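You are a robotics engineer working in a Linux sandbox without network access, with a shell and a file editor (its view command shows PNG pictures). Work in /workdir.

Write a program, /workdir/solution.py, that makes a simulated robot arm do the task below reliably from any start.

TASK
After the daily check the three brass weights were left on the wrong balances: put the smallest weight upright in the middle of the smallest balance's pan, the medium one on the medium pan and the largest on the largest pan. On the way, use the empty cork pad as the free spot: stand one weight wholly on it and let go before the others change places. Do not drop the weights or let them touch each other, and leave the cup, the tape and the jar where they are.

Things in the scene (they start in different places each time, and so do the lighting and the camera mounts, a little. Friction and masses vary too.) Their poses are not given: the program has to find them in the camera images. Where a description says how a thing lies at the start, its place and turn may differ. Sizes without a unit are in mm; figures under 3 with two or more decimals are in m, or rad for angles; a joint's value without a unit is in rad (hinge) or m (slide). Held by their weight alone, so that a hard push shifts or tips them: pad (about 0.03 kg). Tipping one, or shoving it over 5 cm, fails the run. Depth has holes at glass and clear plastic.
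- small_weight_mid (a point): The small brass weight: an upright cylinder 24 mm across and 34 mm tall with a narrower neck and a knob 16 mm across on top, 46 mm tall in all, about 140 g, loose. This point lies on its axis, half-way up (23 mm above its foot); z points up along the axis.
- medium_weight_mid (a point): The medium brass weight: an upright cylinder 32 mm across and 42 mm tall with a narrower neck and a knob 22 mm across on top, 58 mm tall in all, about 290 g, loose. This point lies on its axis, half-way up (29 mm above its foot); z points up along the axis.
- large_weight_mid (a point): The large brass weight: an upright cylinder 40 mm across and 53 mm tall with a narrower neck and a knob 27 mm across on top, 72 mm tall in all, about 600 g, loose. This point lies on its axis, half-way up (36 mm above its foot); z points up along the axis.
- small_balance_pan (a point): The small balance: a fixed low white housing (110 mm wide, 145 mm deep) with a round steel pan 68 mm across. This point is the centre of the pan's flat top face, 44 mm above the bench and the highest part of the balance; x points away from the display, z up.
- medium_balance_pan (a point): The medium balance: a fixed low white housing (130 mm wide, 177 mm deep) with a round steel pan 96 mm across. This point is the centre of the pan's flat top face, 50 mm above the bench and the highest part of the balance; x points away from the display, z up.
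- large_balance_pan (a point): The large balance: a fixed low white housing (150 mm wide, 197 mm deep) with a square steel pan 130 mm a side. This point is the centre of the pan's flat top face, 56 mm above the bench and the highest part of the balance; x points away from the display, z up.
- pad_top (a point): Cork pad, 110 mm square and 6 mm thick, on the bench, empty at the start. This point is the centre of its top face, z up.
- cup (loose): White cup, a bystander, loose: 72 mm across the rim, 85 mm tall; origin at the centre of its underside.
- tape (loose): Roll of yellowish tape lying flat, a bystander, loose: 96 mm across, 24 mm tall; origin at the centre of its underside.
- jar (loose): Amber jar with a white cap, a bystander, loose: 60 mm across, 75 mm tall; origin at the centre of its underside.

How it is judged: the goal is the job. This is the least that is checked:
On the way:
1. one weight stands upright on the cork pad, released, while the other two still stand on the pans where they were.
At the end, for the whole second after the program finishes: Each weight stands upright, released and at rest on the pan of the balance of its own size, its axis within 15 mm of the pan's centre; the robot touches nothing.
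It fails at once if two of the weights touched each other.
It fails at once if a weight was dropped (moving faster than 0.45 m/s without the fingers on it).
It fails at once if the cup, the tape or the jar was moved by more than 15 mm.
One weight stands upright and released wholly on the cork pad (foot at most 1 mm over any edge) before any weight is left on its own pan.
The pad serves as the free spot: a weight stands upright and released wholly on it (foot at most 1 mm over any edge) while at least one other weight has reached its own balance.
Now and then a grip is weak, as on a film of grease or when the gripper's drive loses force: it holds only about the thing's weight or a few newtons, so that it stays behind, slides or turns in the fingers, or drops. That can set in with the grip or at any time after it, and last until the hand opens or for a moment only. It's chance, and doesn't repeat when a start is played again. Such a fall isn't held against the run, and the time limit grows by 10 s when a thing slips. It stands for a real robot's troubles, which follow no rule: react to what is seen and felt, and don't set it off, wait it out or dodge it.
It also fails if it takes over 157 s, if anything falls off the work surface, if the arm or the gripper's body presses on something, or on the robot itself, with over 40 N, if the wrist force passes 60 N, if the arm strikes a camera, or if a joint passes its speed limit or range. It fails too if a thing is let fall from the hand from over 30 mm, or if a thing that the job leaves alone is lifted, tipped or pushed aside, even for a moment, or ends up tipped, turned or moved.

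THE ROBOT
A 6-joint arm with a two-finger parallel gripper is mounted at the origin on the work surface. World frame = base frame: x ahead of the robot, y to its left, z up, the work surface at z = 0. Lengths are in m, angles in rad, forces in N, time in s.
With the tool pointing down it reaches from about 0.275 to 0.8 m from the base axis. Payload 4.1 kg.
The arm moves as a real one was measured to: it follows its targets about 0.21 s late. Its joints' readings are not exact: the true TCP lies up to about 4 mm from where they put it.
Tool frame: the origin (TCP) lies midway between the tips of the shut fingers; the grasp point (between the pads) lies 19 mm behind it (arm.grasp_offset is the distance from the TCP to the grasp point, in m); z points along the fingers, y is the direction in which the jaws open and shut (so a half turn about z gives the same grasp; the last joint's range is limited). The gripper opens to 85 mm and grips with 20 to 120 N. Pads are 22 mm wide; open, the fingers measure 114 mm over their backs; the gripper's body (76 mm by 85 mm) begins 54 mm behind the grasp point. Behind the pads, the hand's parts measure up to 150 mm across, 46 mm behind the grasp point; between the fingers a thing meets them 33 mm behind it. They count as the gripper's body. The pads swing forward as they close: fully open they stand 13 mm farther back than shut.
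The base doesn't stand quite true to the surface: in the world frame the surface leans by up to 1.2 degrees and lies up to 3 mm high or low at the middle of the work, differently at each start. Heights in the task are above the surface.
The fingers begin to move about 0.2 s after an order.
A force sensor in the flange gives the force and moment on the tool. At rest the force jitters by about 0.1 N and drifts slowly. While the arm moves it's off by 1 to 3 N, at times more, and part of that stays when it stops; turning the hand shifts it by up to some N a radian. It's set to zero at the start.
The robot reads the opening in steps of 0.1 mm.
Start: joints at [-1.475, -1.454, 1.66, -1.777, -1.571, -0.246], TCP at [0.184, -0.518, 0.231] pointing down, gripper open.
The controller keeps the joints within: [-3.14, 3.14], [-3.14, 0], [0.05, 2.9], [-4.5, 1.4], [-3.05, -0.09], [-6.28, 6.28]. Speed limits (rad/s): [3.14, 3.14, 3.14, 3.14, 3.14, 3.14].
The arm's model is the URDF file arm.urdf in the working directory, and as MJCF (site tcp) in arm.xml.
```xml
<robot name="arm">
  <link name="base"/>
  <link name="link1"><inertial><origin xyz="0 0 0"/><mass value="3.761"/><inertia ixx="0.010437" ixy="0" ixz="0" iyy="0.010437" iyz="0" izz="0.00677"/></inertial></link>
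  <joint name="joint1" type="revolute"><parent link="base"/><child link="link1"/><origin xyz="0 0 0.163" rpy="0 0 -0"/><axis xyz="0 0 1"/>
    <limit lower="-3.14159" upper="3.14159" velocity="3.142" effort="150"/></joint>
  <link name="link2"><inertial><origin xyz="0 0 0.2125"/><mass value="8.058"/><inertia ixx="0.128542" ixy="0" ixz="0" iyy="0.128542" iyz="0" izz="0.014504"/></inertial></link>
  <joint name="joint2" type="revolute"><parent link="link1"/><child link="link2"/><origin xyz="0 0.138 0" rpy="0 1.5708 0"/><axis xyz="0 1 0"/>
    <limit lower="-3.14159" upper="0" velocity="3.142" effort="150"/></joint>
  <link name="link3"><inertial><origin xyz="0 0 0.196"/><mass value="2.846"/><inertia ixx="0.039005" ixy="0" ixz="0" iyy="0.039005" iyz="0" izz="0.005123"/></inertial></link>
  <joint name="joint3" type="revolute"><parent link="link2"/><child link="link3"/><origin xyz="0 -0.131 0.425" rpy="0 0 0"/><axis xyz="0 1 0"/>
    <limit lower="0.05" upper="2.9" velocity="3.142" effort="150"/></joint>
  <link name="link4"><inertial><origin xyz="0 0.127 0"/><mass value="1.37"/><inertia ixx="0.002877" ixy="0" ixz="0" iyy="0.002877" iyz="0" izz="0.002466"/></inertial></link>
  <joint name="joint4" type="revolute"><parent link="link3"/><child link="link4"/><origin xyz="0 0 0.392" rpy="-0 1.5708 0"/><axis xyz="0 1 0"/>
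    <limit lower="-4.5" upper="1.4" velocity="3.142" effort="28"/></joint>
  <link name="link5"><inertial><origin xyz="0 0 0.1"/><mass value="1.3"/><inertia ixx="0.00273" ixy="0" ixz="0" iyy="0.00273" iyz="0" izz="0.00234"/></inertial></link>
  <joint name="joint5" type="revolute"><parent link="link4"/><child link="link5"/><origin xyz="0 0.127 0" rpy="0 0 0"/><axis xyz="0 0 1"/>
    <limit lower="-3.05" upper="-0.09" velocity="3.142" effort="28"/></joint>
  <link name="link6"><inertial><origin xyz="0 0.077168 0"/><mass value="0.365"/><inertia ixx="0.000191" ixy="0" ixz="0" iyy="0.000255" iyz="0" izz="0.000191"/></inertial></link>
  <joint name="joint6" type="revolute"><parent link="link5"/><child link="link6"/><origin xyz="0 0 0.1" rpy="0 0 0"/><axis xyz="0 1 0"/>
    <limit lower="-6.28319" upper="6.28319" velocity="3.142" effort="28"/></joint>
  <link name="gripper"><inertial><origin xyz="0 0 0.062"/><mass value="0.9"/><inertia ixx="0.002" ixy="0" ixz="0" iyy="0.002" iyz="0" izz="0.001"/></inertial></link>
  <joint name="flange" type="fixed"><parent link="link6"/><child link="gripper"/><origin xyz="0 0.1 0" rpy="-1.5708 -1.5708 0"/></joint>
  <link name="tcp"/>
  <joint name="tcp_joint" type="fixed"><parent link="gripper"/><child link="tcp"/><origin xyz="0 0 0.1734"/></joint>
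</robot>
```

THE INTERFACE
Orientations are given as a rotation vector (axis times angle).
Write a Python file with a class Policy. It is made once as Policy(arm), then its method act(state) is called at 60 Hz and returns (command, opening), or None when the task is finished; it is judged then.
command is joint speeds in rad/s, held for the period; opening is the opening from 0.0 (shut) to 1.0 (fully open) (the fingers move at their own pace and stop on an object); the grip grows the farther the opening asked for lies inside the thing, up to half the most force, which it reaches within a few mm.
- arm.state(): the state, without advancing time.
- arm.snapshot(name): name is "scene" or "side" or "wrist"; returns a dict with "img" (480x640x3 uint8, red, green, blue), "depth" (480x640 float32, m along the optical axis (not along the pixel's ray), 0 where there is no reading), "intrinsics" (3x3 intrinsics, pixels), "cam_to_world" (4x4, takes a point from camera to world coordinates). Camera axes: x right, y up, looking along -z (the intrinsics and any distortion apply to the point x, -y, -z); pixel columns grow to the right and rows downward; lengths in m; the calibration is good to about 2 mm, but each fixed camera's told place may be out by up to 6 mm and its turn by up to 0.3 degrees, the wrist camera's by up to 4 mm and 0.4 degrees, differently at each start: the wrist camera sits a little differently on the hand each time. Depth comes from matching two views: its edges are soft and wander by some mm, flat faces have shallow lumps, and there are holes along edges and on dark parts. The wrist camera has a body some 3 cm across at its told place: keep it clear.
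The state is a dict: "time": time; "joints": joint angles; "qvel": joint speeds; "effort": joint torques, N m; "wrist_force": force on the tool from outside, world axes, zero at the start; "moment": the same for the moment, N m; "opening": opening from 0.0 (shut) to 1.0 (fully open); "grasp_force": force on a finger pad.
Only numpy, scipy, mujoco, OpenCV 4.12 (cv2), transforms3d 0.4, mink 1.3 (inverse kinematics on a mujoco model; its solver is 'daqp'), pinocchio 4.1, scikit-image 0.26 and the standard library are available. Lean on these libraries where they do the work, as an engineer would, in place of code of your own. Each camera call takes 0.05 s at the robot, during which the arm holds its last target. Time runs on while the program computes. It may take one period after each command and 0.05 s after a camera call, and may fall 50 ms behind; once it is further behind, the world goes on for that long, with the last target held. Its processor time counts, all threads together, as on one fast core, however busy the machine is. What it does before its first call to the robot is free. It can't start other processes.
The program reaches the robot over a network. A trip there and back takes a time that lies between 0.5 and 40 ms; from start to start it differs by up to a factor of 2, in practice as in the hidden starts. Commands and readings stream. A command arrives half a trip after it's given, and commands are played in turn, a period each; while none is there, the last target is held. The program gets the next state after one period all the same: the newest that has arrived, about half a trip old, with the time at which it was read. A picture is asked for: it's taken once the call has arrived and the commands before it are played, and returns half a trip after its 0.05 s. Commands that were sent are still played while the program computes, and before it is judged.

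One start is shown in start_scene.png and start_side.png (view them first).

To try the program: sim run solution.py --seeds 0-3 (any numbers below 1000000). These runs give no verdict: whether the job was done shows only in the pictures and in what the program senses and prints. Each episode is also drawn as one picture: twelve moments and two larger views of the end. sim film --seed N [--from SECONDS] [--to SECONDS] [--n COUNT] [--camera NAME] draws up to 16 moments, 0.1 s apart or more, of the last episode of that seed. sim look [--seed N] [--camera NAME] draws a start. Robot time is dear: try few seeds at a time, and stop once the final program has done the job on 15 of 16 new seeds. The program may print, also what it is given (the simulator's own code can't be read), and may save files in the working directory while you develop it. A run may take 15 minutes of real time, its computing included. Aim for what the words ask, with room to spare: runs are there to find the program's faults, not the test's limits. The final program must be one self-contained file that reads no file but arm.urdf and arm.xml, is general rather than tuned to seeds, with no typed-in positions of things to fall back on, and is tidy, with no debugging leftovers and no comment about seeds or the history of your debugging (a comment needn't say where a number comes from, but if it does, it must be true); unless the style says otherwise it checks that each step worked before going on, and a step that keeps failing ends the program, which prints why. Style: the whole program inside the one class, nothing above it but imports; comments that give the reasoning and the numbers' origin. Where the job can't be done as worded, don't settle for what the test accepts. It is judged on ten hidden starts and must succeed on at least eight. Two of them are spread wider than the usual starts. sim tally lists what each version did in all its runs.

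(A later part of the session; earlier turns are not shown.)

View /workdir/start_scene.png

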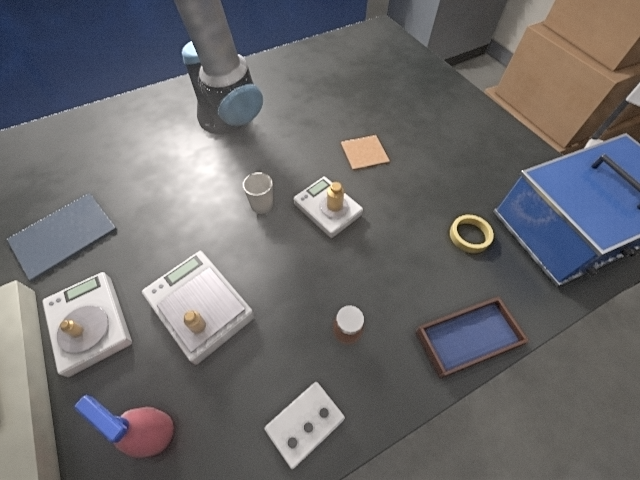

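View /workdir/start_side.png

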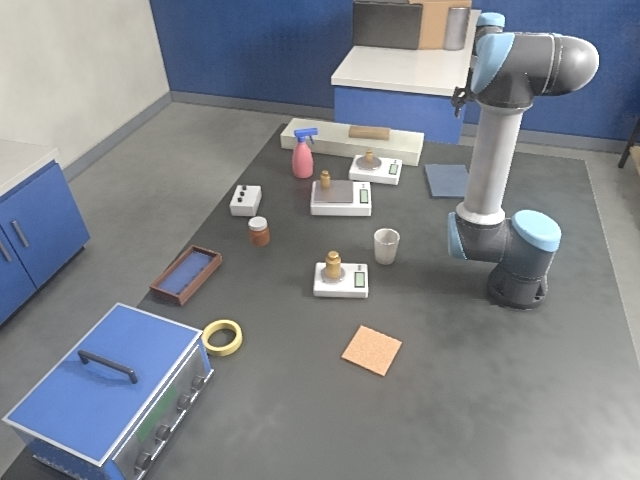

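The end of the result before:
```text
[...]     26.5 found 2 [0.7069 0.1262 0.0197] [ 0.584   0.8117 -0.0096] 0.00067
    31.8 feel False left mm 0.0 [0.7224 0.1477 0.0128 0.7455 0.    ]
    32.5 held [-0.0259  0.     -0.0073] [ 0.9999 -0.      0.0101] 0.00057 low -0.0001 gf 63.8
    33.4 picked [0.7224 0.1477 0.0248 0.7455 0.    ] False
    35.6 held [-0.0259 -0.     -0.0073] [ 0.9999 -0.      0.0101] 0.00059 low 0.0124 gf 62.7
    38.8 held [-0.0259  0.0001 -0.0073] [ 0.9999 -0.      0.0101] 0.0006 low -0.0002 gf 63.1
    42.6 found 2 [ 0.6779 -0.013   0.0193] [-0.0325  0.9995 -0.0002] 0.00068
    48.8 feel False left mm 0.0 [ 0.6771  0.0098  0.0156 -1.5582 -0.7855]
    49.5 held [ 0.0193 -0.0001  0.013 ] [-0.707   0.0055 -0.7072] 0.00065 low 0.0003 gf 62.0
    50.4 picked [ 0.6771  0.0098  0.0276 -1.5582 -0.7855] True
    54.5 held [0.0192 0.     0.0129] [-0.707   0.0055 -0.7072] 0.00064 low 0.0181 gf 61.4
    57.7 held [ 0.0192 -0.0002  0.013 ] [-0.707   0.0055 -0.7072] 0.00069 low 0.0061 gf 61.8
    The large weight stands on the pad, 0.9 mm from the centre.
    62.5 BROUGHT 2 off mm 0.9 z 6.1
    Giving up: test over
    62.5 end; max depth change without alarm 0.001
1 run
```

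```bash
cd /workdir; awk 'length>120{print FILENAME": "FNR": "length}' solution.py; md5sum solution.py; sim run solution.py --seeds 200-207 | grep -v printed
```

```text
a944435adf78fbc013439a53cf7b64b0  solution.py
seed 200: ran (72.66 s, 1.8 s of it while the program computed)
  peaks (forces smoothed over 0.04 s; joint_speed as a share of its limit): {'wrist_N': 9.5, 'joint_speed': 0.47}
    The large weight stands on the pad, 1.3 mm from the centre.
    The small weight stands on its pan, 0.4 mm from the centre.
    The medium weight stands on its pan, 0.4 mm from the centre.
    The large weight stands on its pan, 1.1 mm from the centre.
    Done.
seed 201: ran (80.94 s, 1.82 s of it while the program computed)
  peaks (forces smoothed over 0.04 s; joint_speed as a share of its limit): {'wrist_N': 15.94, 'joint_speed': 0.49}
    The small weight is not held well (it moved between the fingers); taking it anew.
    The small weight stands on the pad, 0.9 mm from the centre.
    The medium weight stands on its pan, 1.3 mm from the centre.
    The large weight stands on its pan, 1.9 mm from the centre.
    The small weight stands on its pan, 1.9 mm from the centre.
    Done.
seed 202: ran (79.83 s, 1.83 s of it while the program computed)
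  peaks (forces smoothed over 0.04 s; joint_speed as a share of its limit): {'wrist_N': 12.02, 'joint_speed': 0.47}
    The medium weight stands on the pad, 0.8 mm from the centre.
    The large weight stands on its pan, 0.7 mm from the centre.
    The small weight stands on its pan, 0.5 mm from the centre.
    The medium weight is not held well (the grip's force fell); taking it anew.
    The medium weight stands on its pan, 0.2 mm from the centre.
    Done.
seed 203: ran (75.74 s, 1.74 s of it while the program computed)
  peaks (forces smoothed over 0.04 s; joint_speed as a share of its limit): {'wrist_N': 13.09, 'joint_speed': 0.49}
    The large weight stands on the pad, 0.7 mm from the centre.
    The small weight stands on its pan, 0.7 mm from the centre.
    The medium weight stands on its pan, 0.5 mm from the centre.
    The large weight stands on its pan, 1.1 mm from the centre.
    Done.
seed 204: ran (71.82 s, 1.73 s of it while the program computed)
  peaks (forces smoothed over 0.04 s; joint_speed as a share of its limit): {'wrist_N': 22.71, 'joint_speed': 0.47}
    The small weight stands on the pad, 0.8 mm from the centre.
    The medium weight stands on its pan, 1.3 mm from the centre.
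    The large weight stands on its pan, 0.5 mm from the centre.
    The small weight stands on its pan, 0.3 mm from the centre.
    Done.
seed 205: ran (73.26 s, 1.61 s of it while the program computed)
  peaks (forces smoothed over 0.04 s; joint_speed as a share of its limit): {'wrist_N': 11.32, 'joint_speed': 0.48}
    The medium weight stands on the pad, 0.8 mm from the centre.
    The large weight stands on its pan, 0.1 mm from the centre.
    The small weight stands on its pan, 0.7 mm from the centre.
    The medium weight stands on its pan, 0.3 mm from the centre.
    Done.
seed 206: ran (76.52 s, 1.75 s of it while the program computed)
  peaks (forces smoothed over 0.04 s; joint_speed as a share of its limit): {'wrist_N': 9.91, 'joint_speed': 0.47}
    The large weight stands on the pad, 0.2 mm from the centre.
    The small weight stands on its pan, 0.6 mm from the centre.
    The medium weight stands on its pan, 0.6 mm from the centre.
    The large weight stands on its pan, 1.0 mm from the centre.
    Done.
seed 207: ran (91.67 s, 1.88 s of it while the program computed)
  peaks (forces smoothed over 0.04 s; joint_speed as a share of its limit): {'wrist_N': 16.36, 'joint_speed': 0.47}
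    The small weight stands on the pad, 1.2 mm from the centre.
    The medium weight stands on its pan, 0.3 mm from the centre.
    The large weight stands on its pan, 0.5 mm from the centre.
    The small weight is not held well (it moved between the fingers); taking it anew.
    The small weight is not held well (the grip's force fell); taking it anew.
    The small weight stands on its pan, 0.3 mm from the centre.
    Done.
seed 200 drawn, picture: /workdir/pics/film_81_200.png
seed 201 drawn, picture: /workdir/pics/film_81_201.png
seed 202 drawn, picture: /workdir/pics/film_81_202.png
seed 203 drawn, picture: /workdir/pics/film_81_203.png
seed 204 drawn, picture: /workdir/pics/film_81_204.png
seed 205 drawn, picture: /workdir/pics/film_81_205.png
seed 206 drawn, picture: /workdir/pics/film_81_206.png
seed 207 drawn, picture: /workdir/pics/film_81_207.png
8 run
```

```bash
cd /workdir; sim run solution.py --seeds 208-215 | grep -v -E "printed|drawn"; python3 - <<'E'
import cv2,glob,numpy as np
for b,name in((200,'a'),(208,'b')):
    t=[]
    for s in range(b,b+8):
        im=cv2.imread(sorted(glob.glob(f'pics/film_*_{s}.png'))[-1])
        r=np.hstack([cv2.resize(x,(600,450),interpolation=cv2.INTER_CUBIC) for x in(im[:225,:300],im[450:675,900:])]+[im[675:,600:]])[60:]
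        r=r.copy();cv2.putText(r,str(s),(5,25),0,.8,(0,255,255),2);t.append(r)
    cv2.imwrite(f'{name}1.png',np.vstack(t[:4]));cv2.imwrite(f'{name}2.png',np.vstack(t[4:]))
E
```

View /workdir/a1.png

View /workdir/a2.png

View /workdir/b1.png

View /workdir/b2.png

```text
seed 208: ran (80.83 s, 1.84 s of it while the program computed)
  peaks (forces smoothed over 0.04 s; joint_speed as a share of its limit): {'wrist_N': 8.78, 'joint_speed': 0.48}
    The large weight stands on the pad, 1.6 mm from the centre.
    The small weight is not held well (the grip's force fell); taking it anew.
    The small weight stands on its pan, 1.1 mm from the centre.
    The medium weight stands on its pan, 0.3 mm from the centre.
    The large weight stands on its pan, 0.8 mm from the centre.
    Done.
seed 209: ran (74.99 s, 1.87 s of it while the program computed)
  peaks (forces smoothed over 0.04 s; joint_speed as a share of its limit): {'wrist_N': 9.46, 'joint_speed': 0.47}
    The medium weight stands on the pad, 0.4 mm from the centre.
    The large weight stands on its pan, 1.1 mm from the centre.
    The small weight stands on its pan, 0.5 mm from the centre.
    The medium weight stands on its pan, 0.6 mm from the centre.
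    Done.
seed 210: ran (86.1 s, 2.01 s of it while the program computed)
  peaks (forces smoothed over 0.04 s; joint_speed as a share of its limit): {'wrist_N': 7.84, 'joint_speed': 0.5}
    The large weight stands on the pad, 1.2 mm from the centre.
    The small weight stands on its pan, 0.6 mm from the centre.
    The medium weight stands on its pan, 0.8 mm from the centre.
    The large weight is not held well (it moved between the fingers); taking it anew.
    The large weight stands on its pan, 1.8 mm from the centre.
    Done.
seed 211: ran (69.88 s, 1.7 s of it while the program computed)
  peaks (forces smoothed over 0.04 s; joint_speed as a share of its limit): {'wrist_N': 10.56, 'joint_speed': 0.48}
    The small weight stands on the pad, 0.4 mm from the centre.
    The medium weight stands on its pan, 0.9 mm from the centre.
    The large weight stands on its pan, 1.0 mm from the centre.
    The small weight stands on its pan, 0.5 mm from the centre.
    Done.
seed 212: ran (93.18 s, 1.87 s of it while the program computed)
  peaks (forces smoothed over 0.04 s; joint_speed as a share of its limit): {'wrist_N': 11.66, 'joint_speed': 0.49}
    The small weight is not held well (the grip's force fell); taking it anew.
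    The small weight stands on the pad, 1.3 mm from the centre.
    The medium weight is not held well (the grip's force fell); taking it anew.
    The medium weight stands on its pan, 1.7 mm from the centre.
    The large weight is not held well (it moved between the fingers); taking it anew.
    The large weight stands on its pan, 1.0 mm from the centre.
    The small weight stands on its pan, 1.3 mm from the centre.
    Done.
seed 213: ran (74.8 s, 1.68 s of it while the program computed)
  peaks (forces smoothed over 0.04 s; joint_speed as a share of its limit): {'wrist_N': 13.93, 'joint_speed': 0.47}
    The large weight stands on the pad, 2.1 mm from the centre.
    The small weight stands on its pan, 1.3 mm from the centre.
    The medium weight stands on its pan, 0.2 mm from the centre.
    The large weight stands on its pan, 0.4 mm from the centre.
    Done.
seed 214: ran (74.85 s, 1.68 s of it while the program computed)
  peaks (forces smoothed over 0.04 s; joint_speed as a share of its limit): {'wrist_N': 12.22, 'joint_speed': 0.48}
    The small weight stands on the pad, 1.3 mm from the centre.
    The medium weight stands on its pan, 1.0 mm from the centre.
    The large weight stands on its pan, 0.9 mm from the centre.
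    The small weight stands on its pan, 1.1 mm from the centre.
    Done.
seed 215: ran (72.77 s, 1.77 s of it while the program computed)
  peaks (forces smoothed over 0.04 s; joint_speed as a share of its limit): {'wrist_N': 8.89, 'joint_speed': 0.47}
    The large weight stands on the pad, 1.5 mm from the centre.
    The small weight stands on its pan, 0.8 mm from the centre.
    The medium weight stands on its pan, 0.9 mm from the centre.
    The large weight stands on its pan, 0.8 mm from the centre.
    Done.
8 run
```

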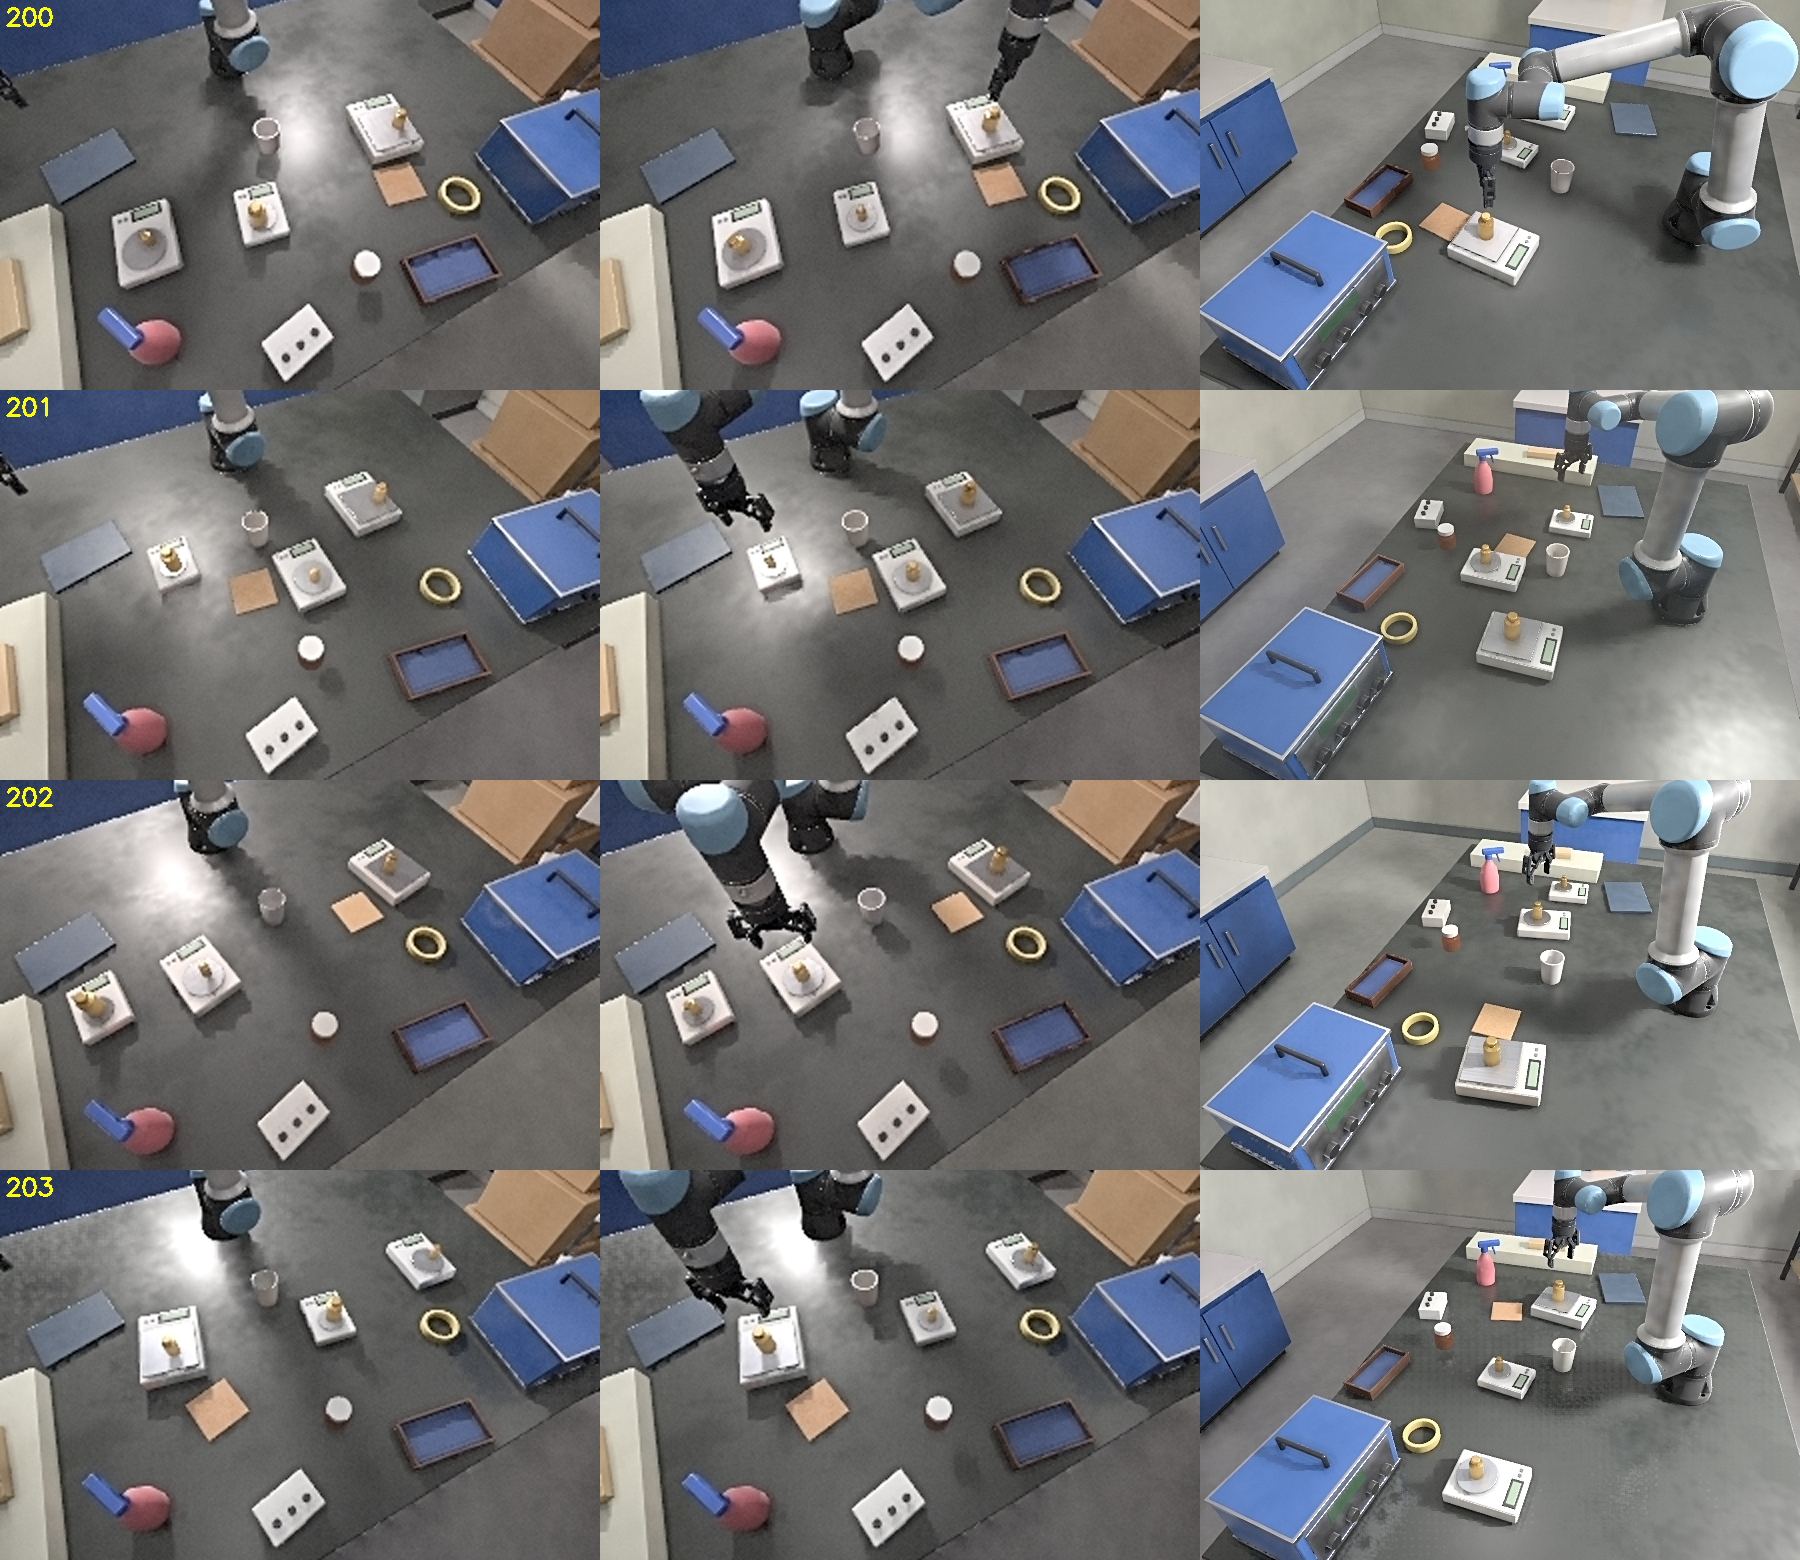

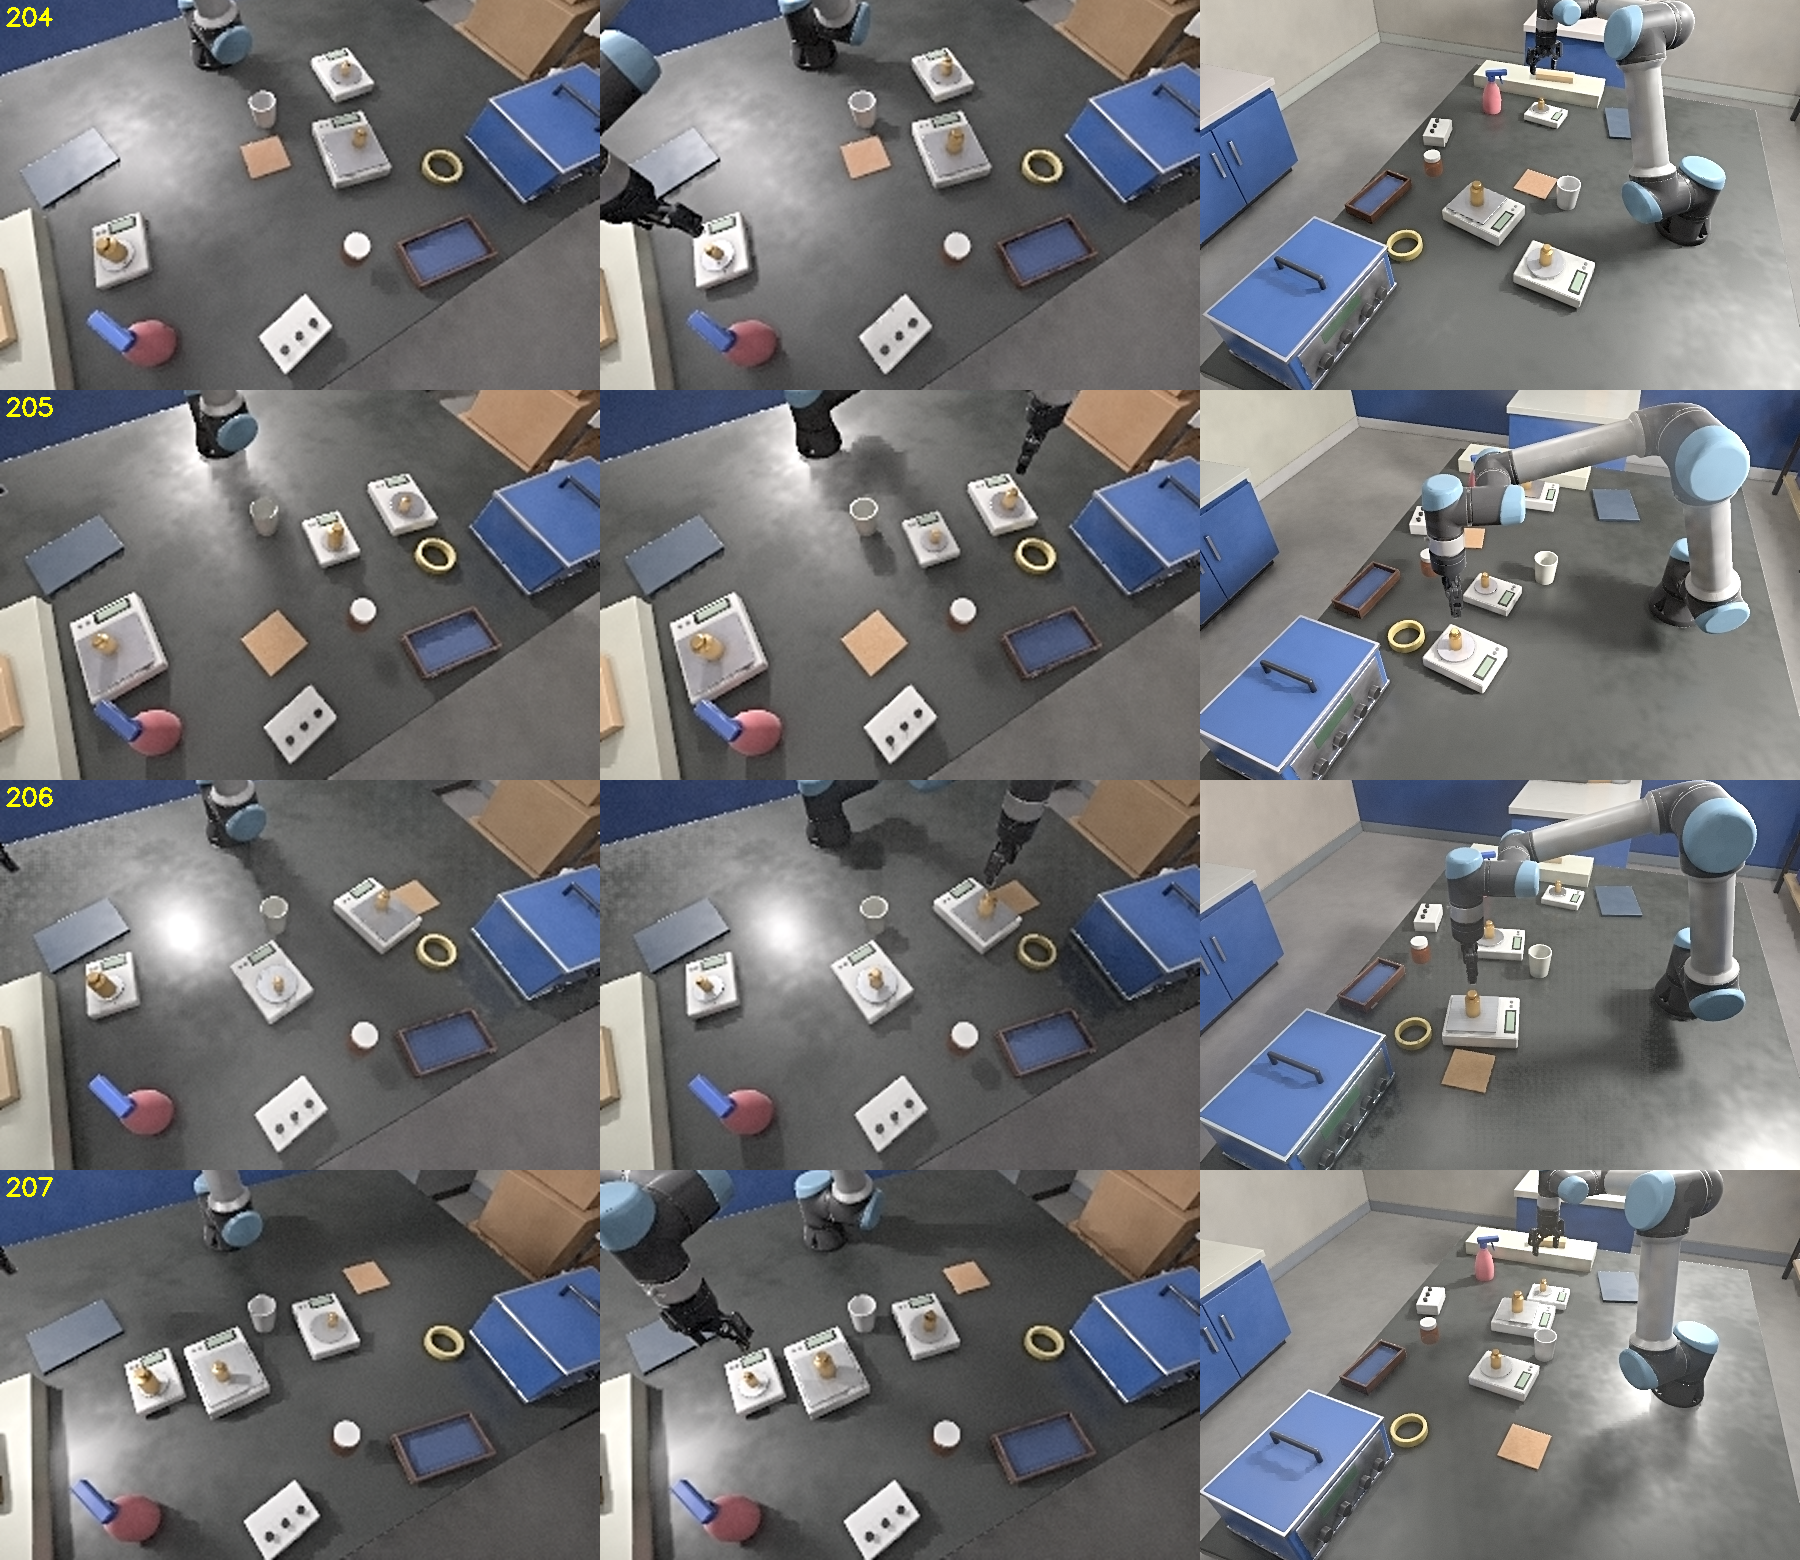

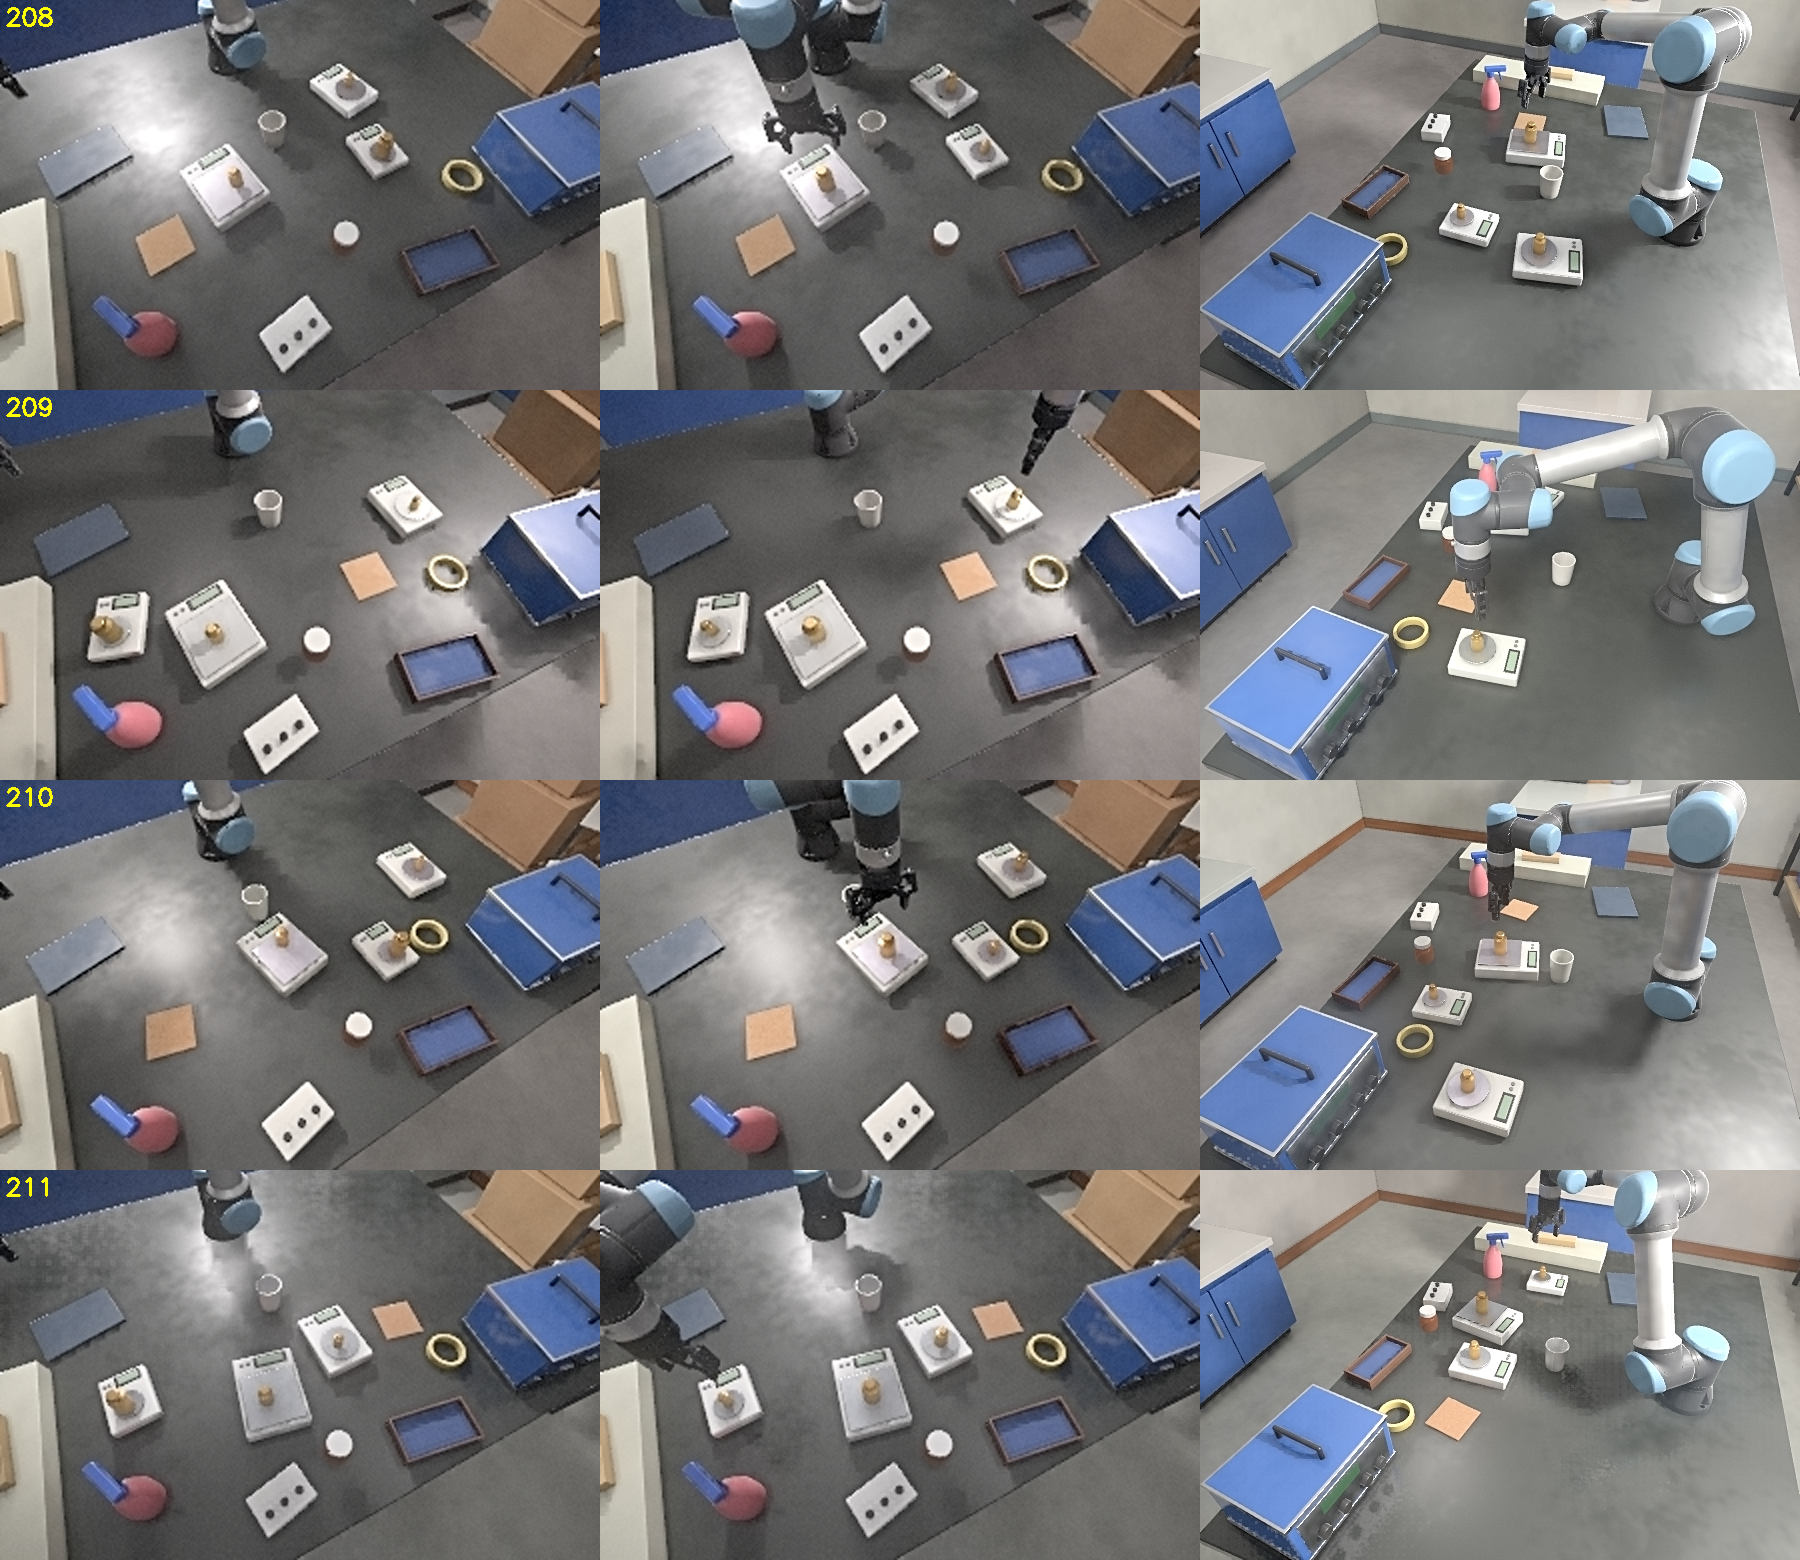

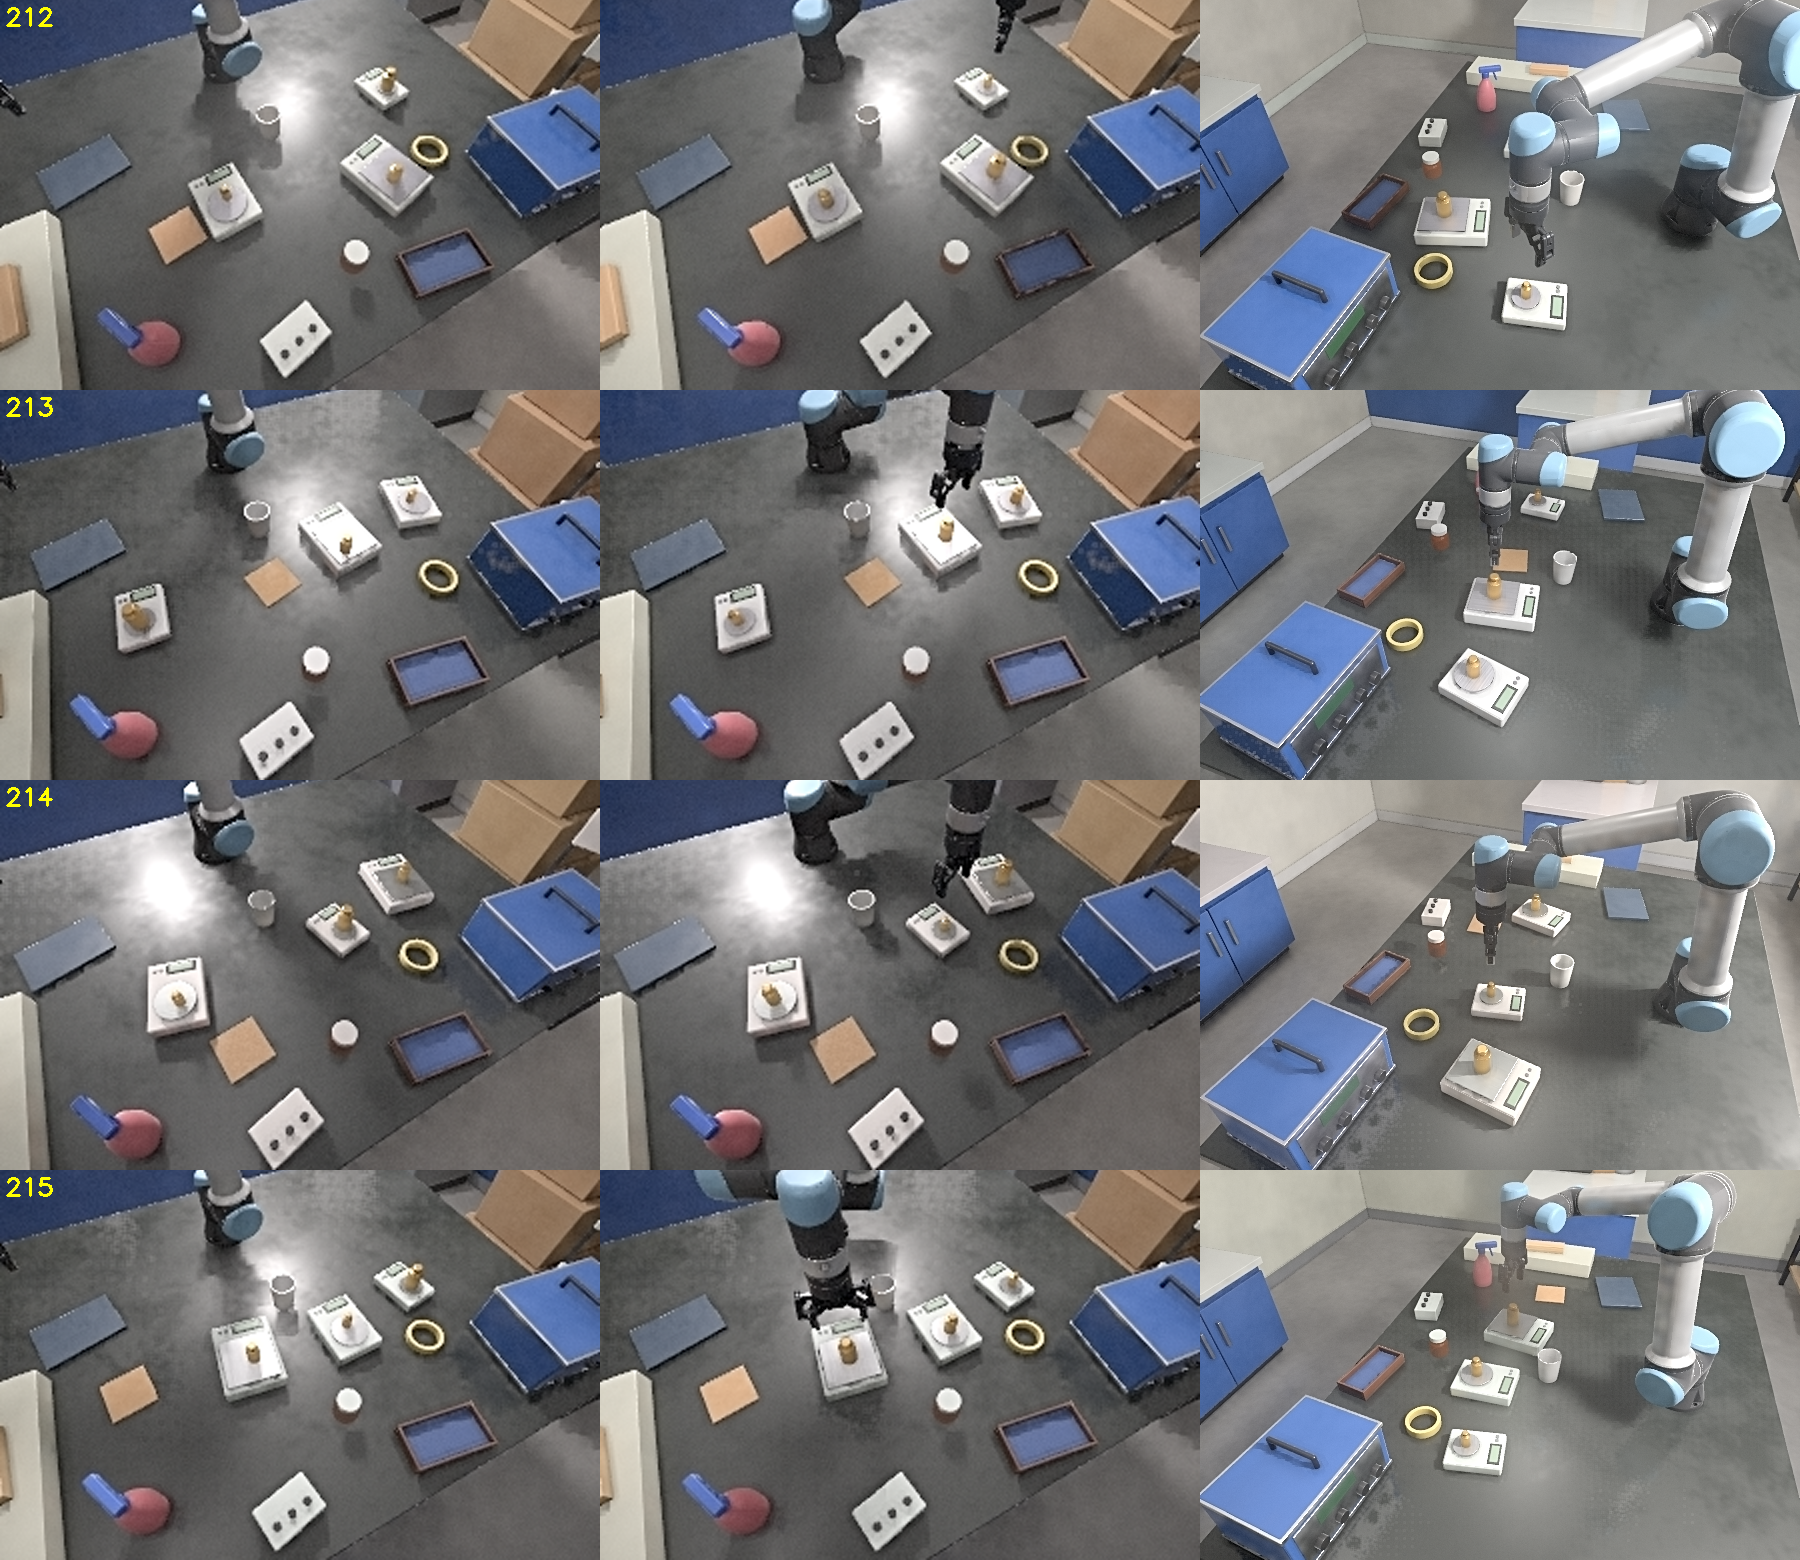

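```bash
cd /workdir; md5sum solution.py; sim tally | tail -8; grep -n -i -E "seed|debug|todo|open\(" solution.py; rm -f a.png a1.png a2.png b1.png b2.png m.png m0.png m1.png n0.png n1.png; rm -rf data __pycache__; ls
```

```text
a944435adf78fbc013439a53cf7b64b0  solution.py
version 7, dev/logged.py: 4 runs, on seeds 4,13-15; peak wrist force 18 N, highest fall 19 mm, largest shift of a thing to be left alone 0 mm
version 8, dev/logged.py: 24 runs, on seeds 100-123; peak wrist force 0 N, highest fall 0 mm, largest shift of a thing to be left alone 0 mm
version 9, dev/logged.py: 8 runs, on seeds 20-27; peak wrist force 15 N, highest fall 0 mm, largest shift of a thing to be left alone 10 mm
version 10, dev/logged.py: 6 runs, on seeds 30-35; peak wrist force 47 N, highest fall 47 mm, largest shift of a thing to be left alone 0 mm
version 11, dev/logged.py: 2 runs, on seeds 30,36; peak wrist force 8 N, highest fall 10 mm, largest shift of a thing to be left alone 0 mm
version 12, dev/logged.py: 2 runs, on seeds 16-17; peak wrist force 17 N, highest fall 6 mm, largest shift of a thing to be left alone 0 mm
version 13, dev/logged.py: 1 runs, on seeds 16; peak wrist force 10 N, highest fall 3 mm, largest shift of a thing to be left alone 0 mm
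version 14, solution.py as it stands: 16 runs, on seeds 200-215; peak wrist force 23 N, highest fall 0 mm, largest shift of a thing to be left alone 0 mm
arm.urdf
arm.xml
dev
pics
solution.py
start_scene.png
start_side.png
```

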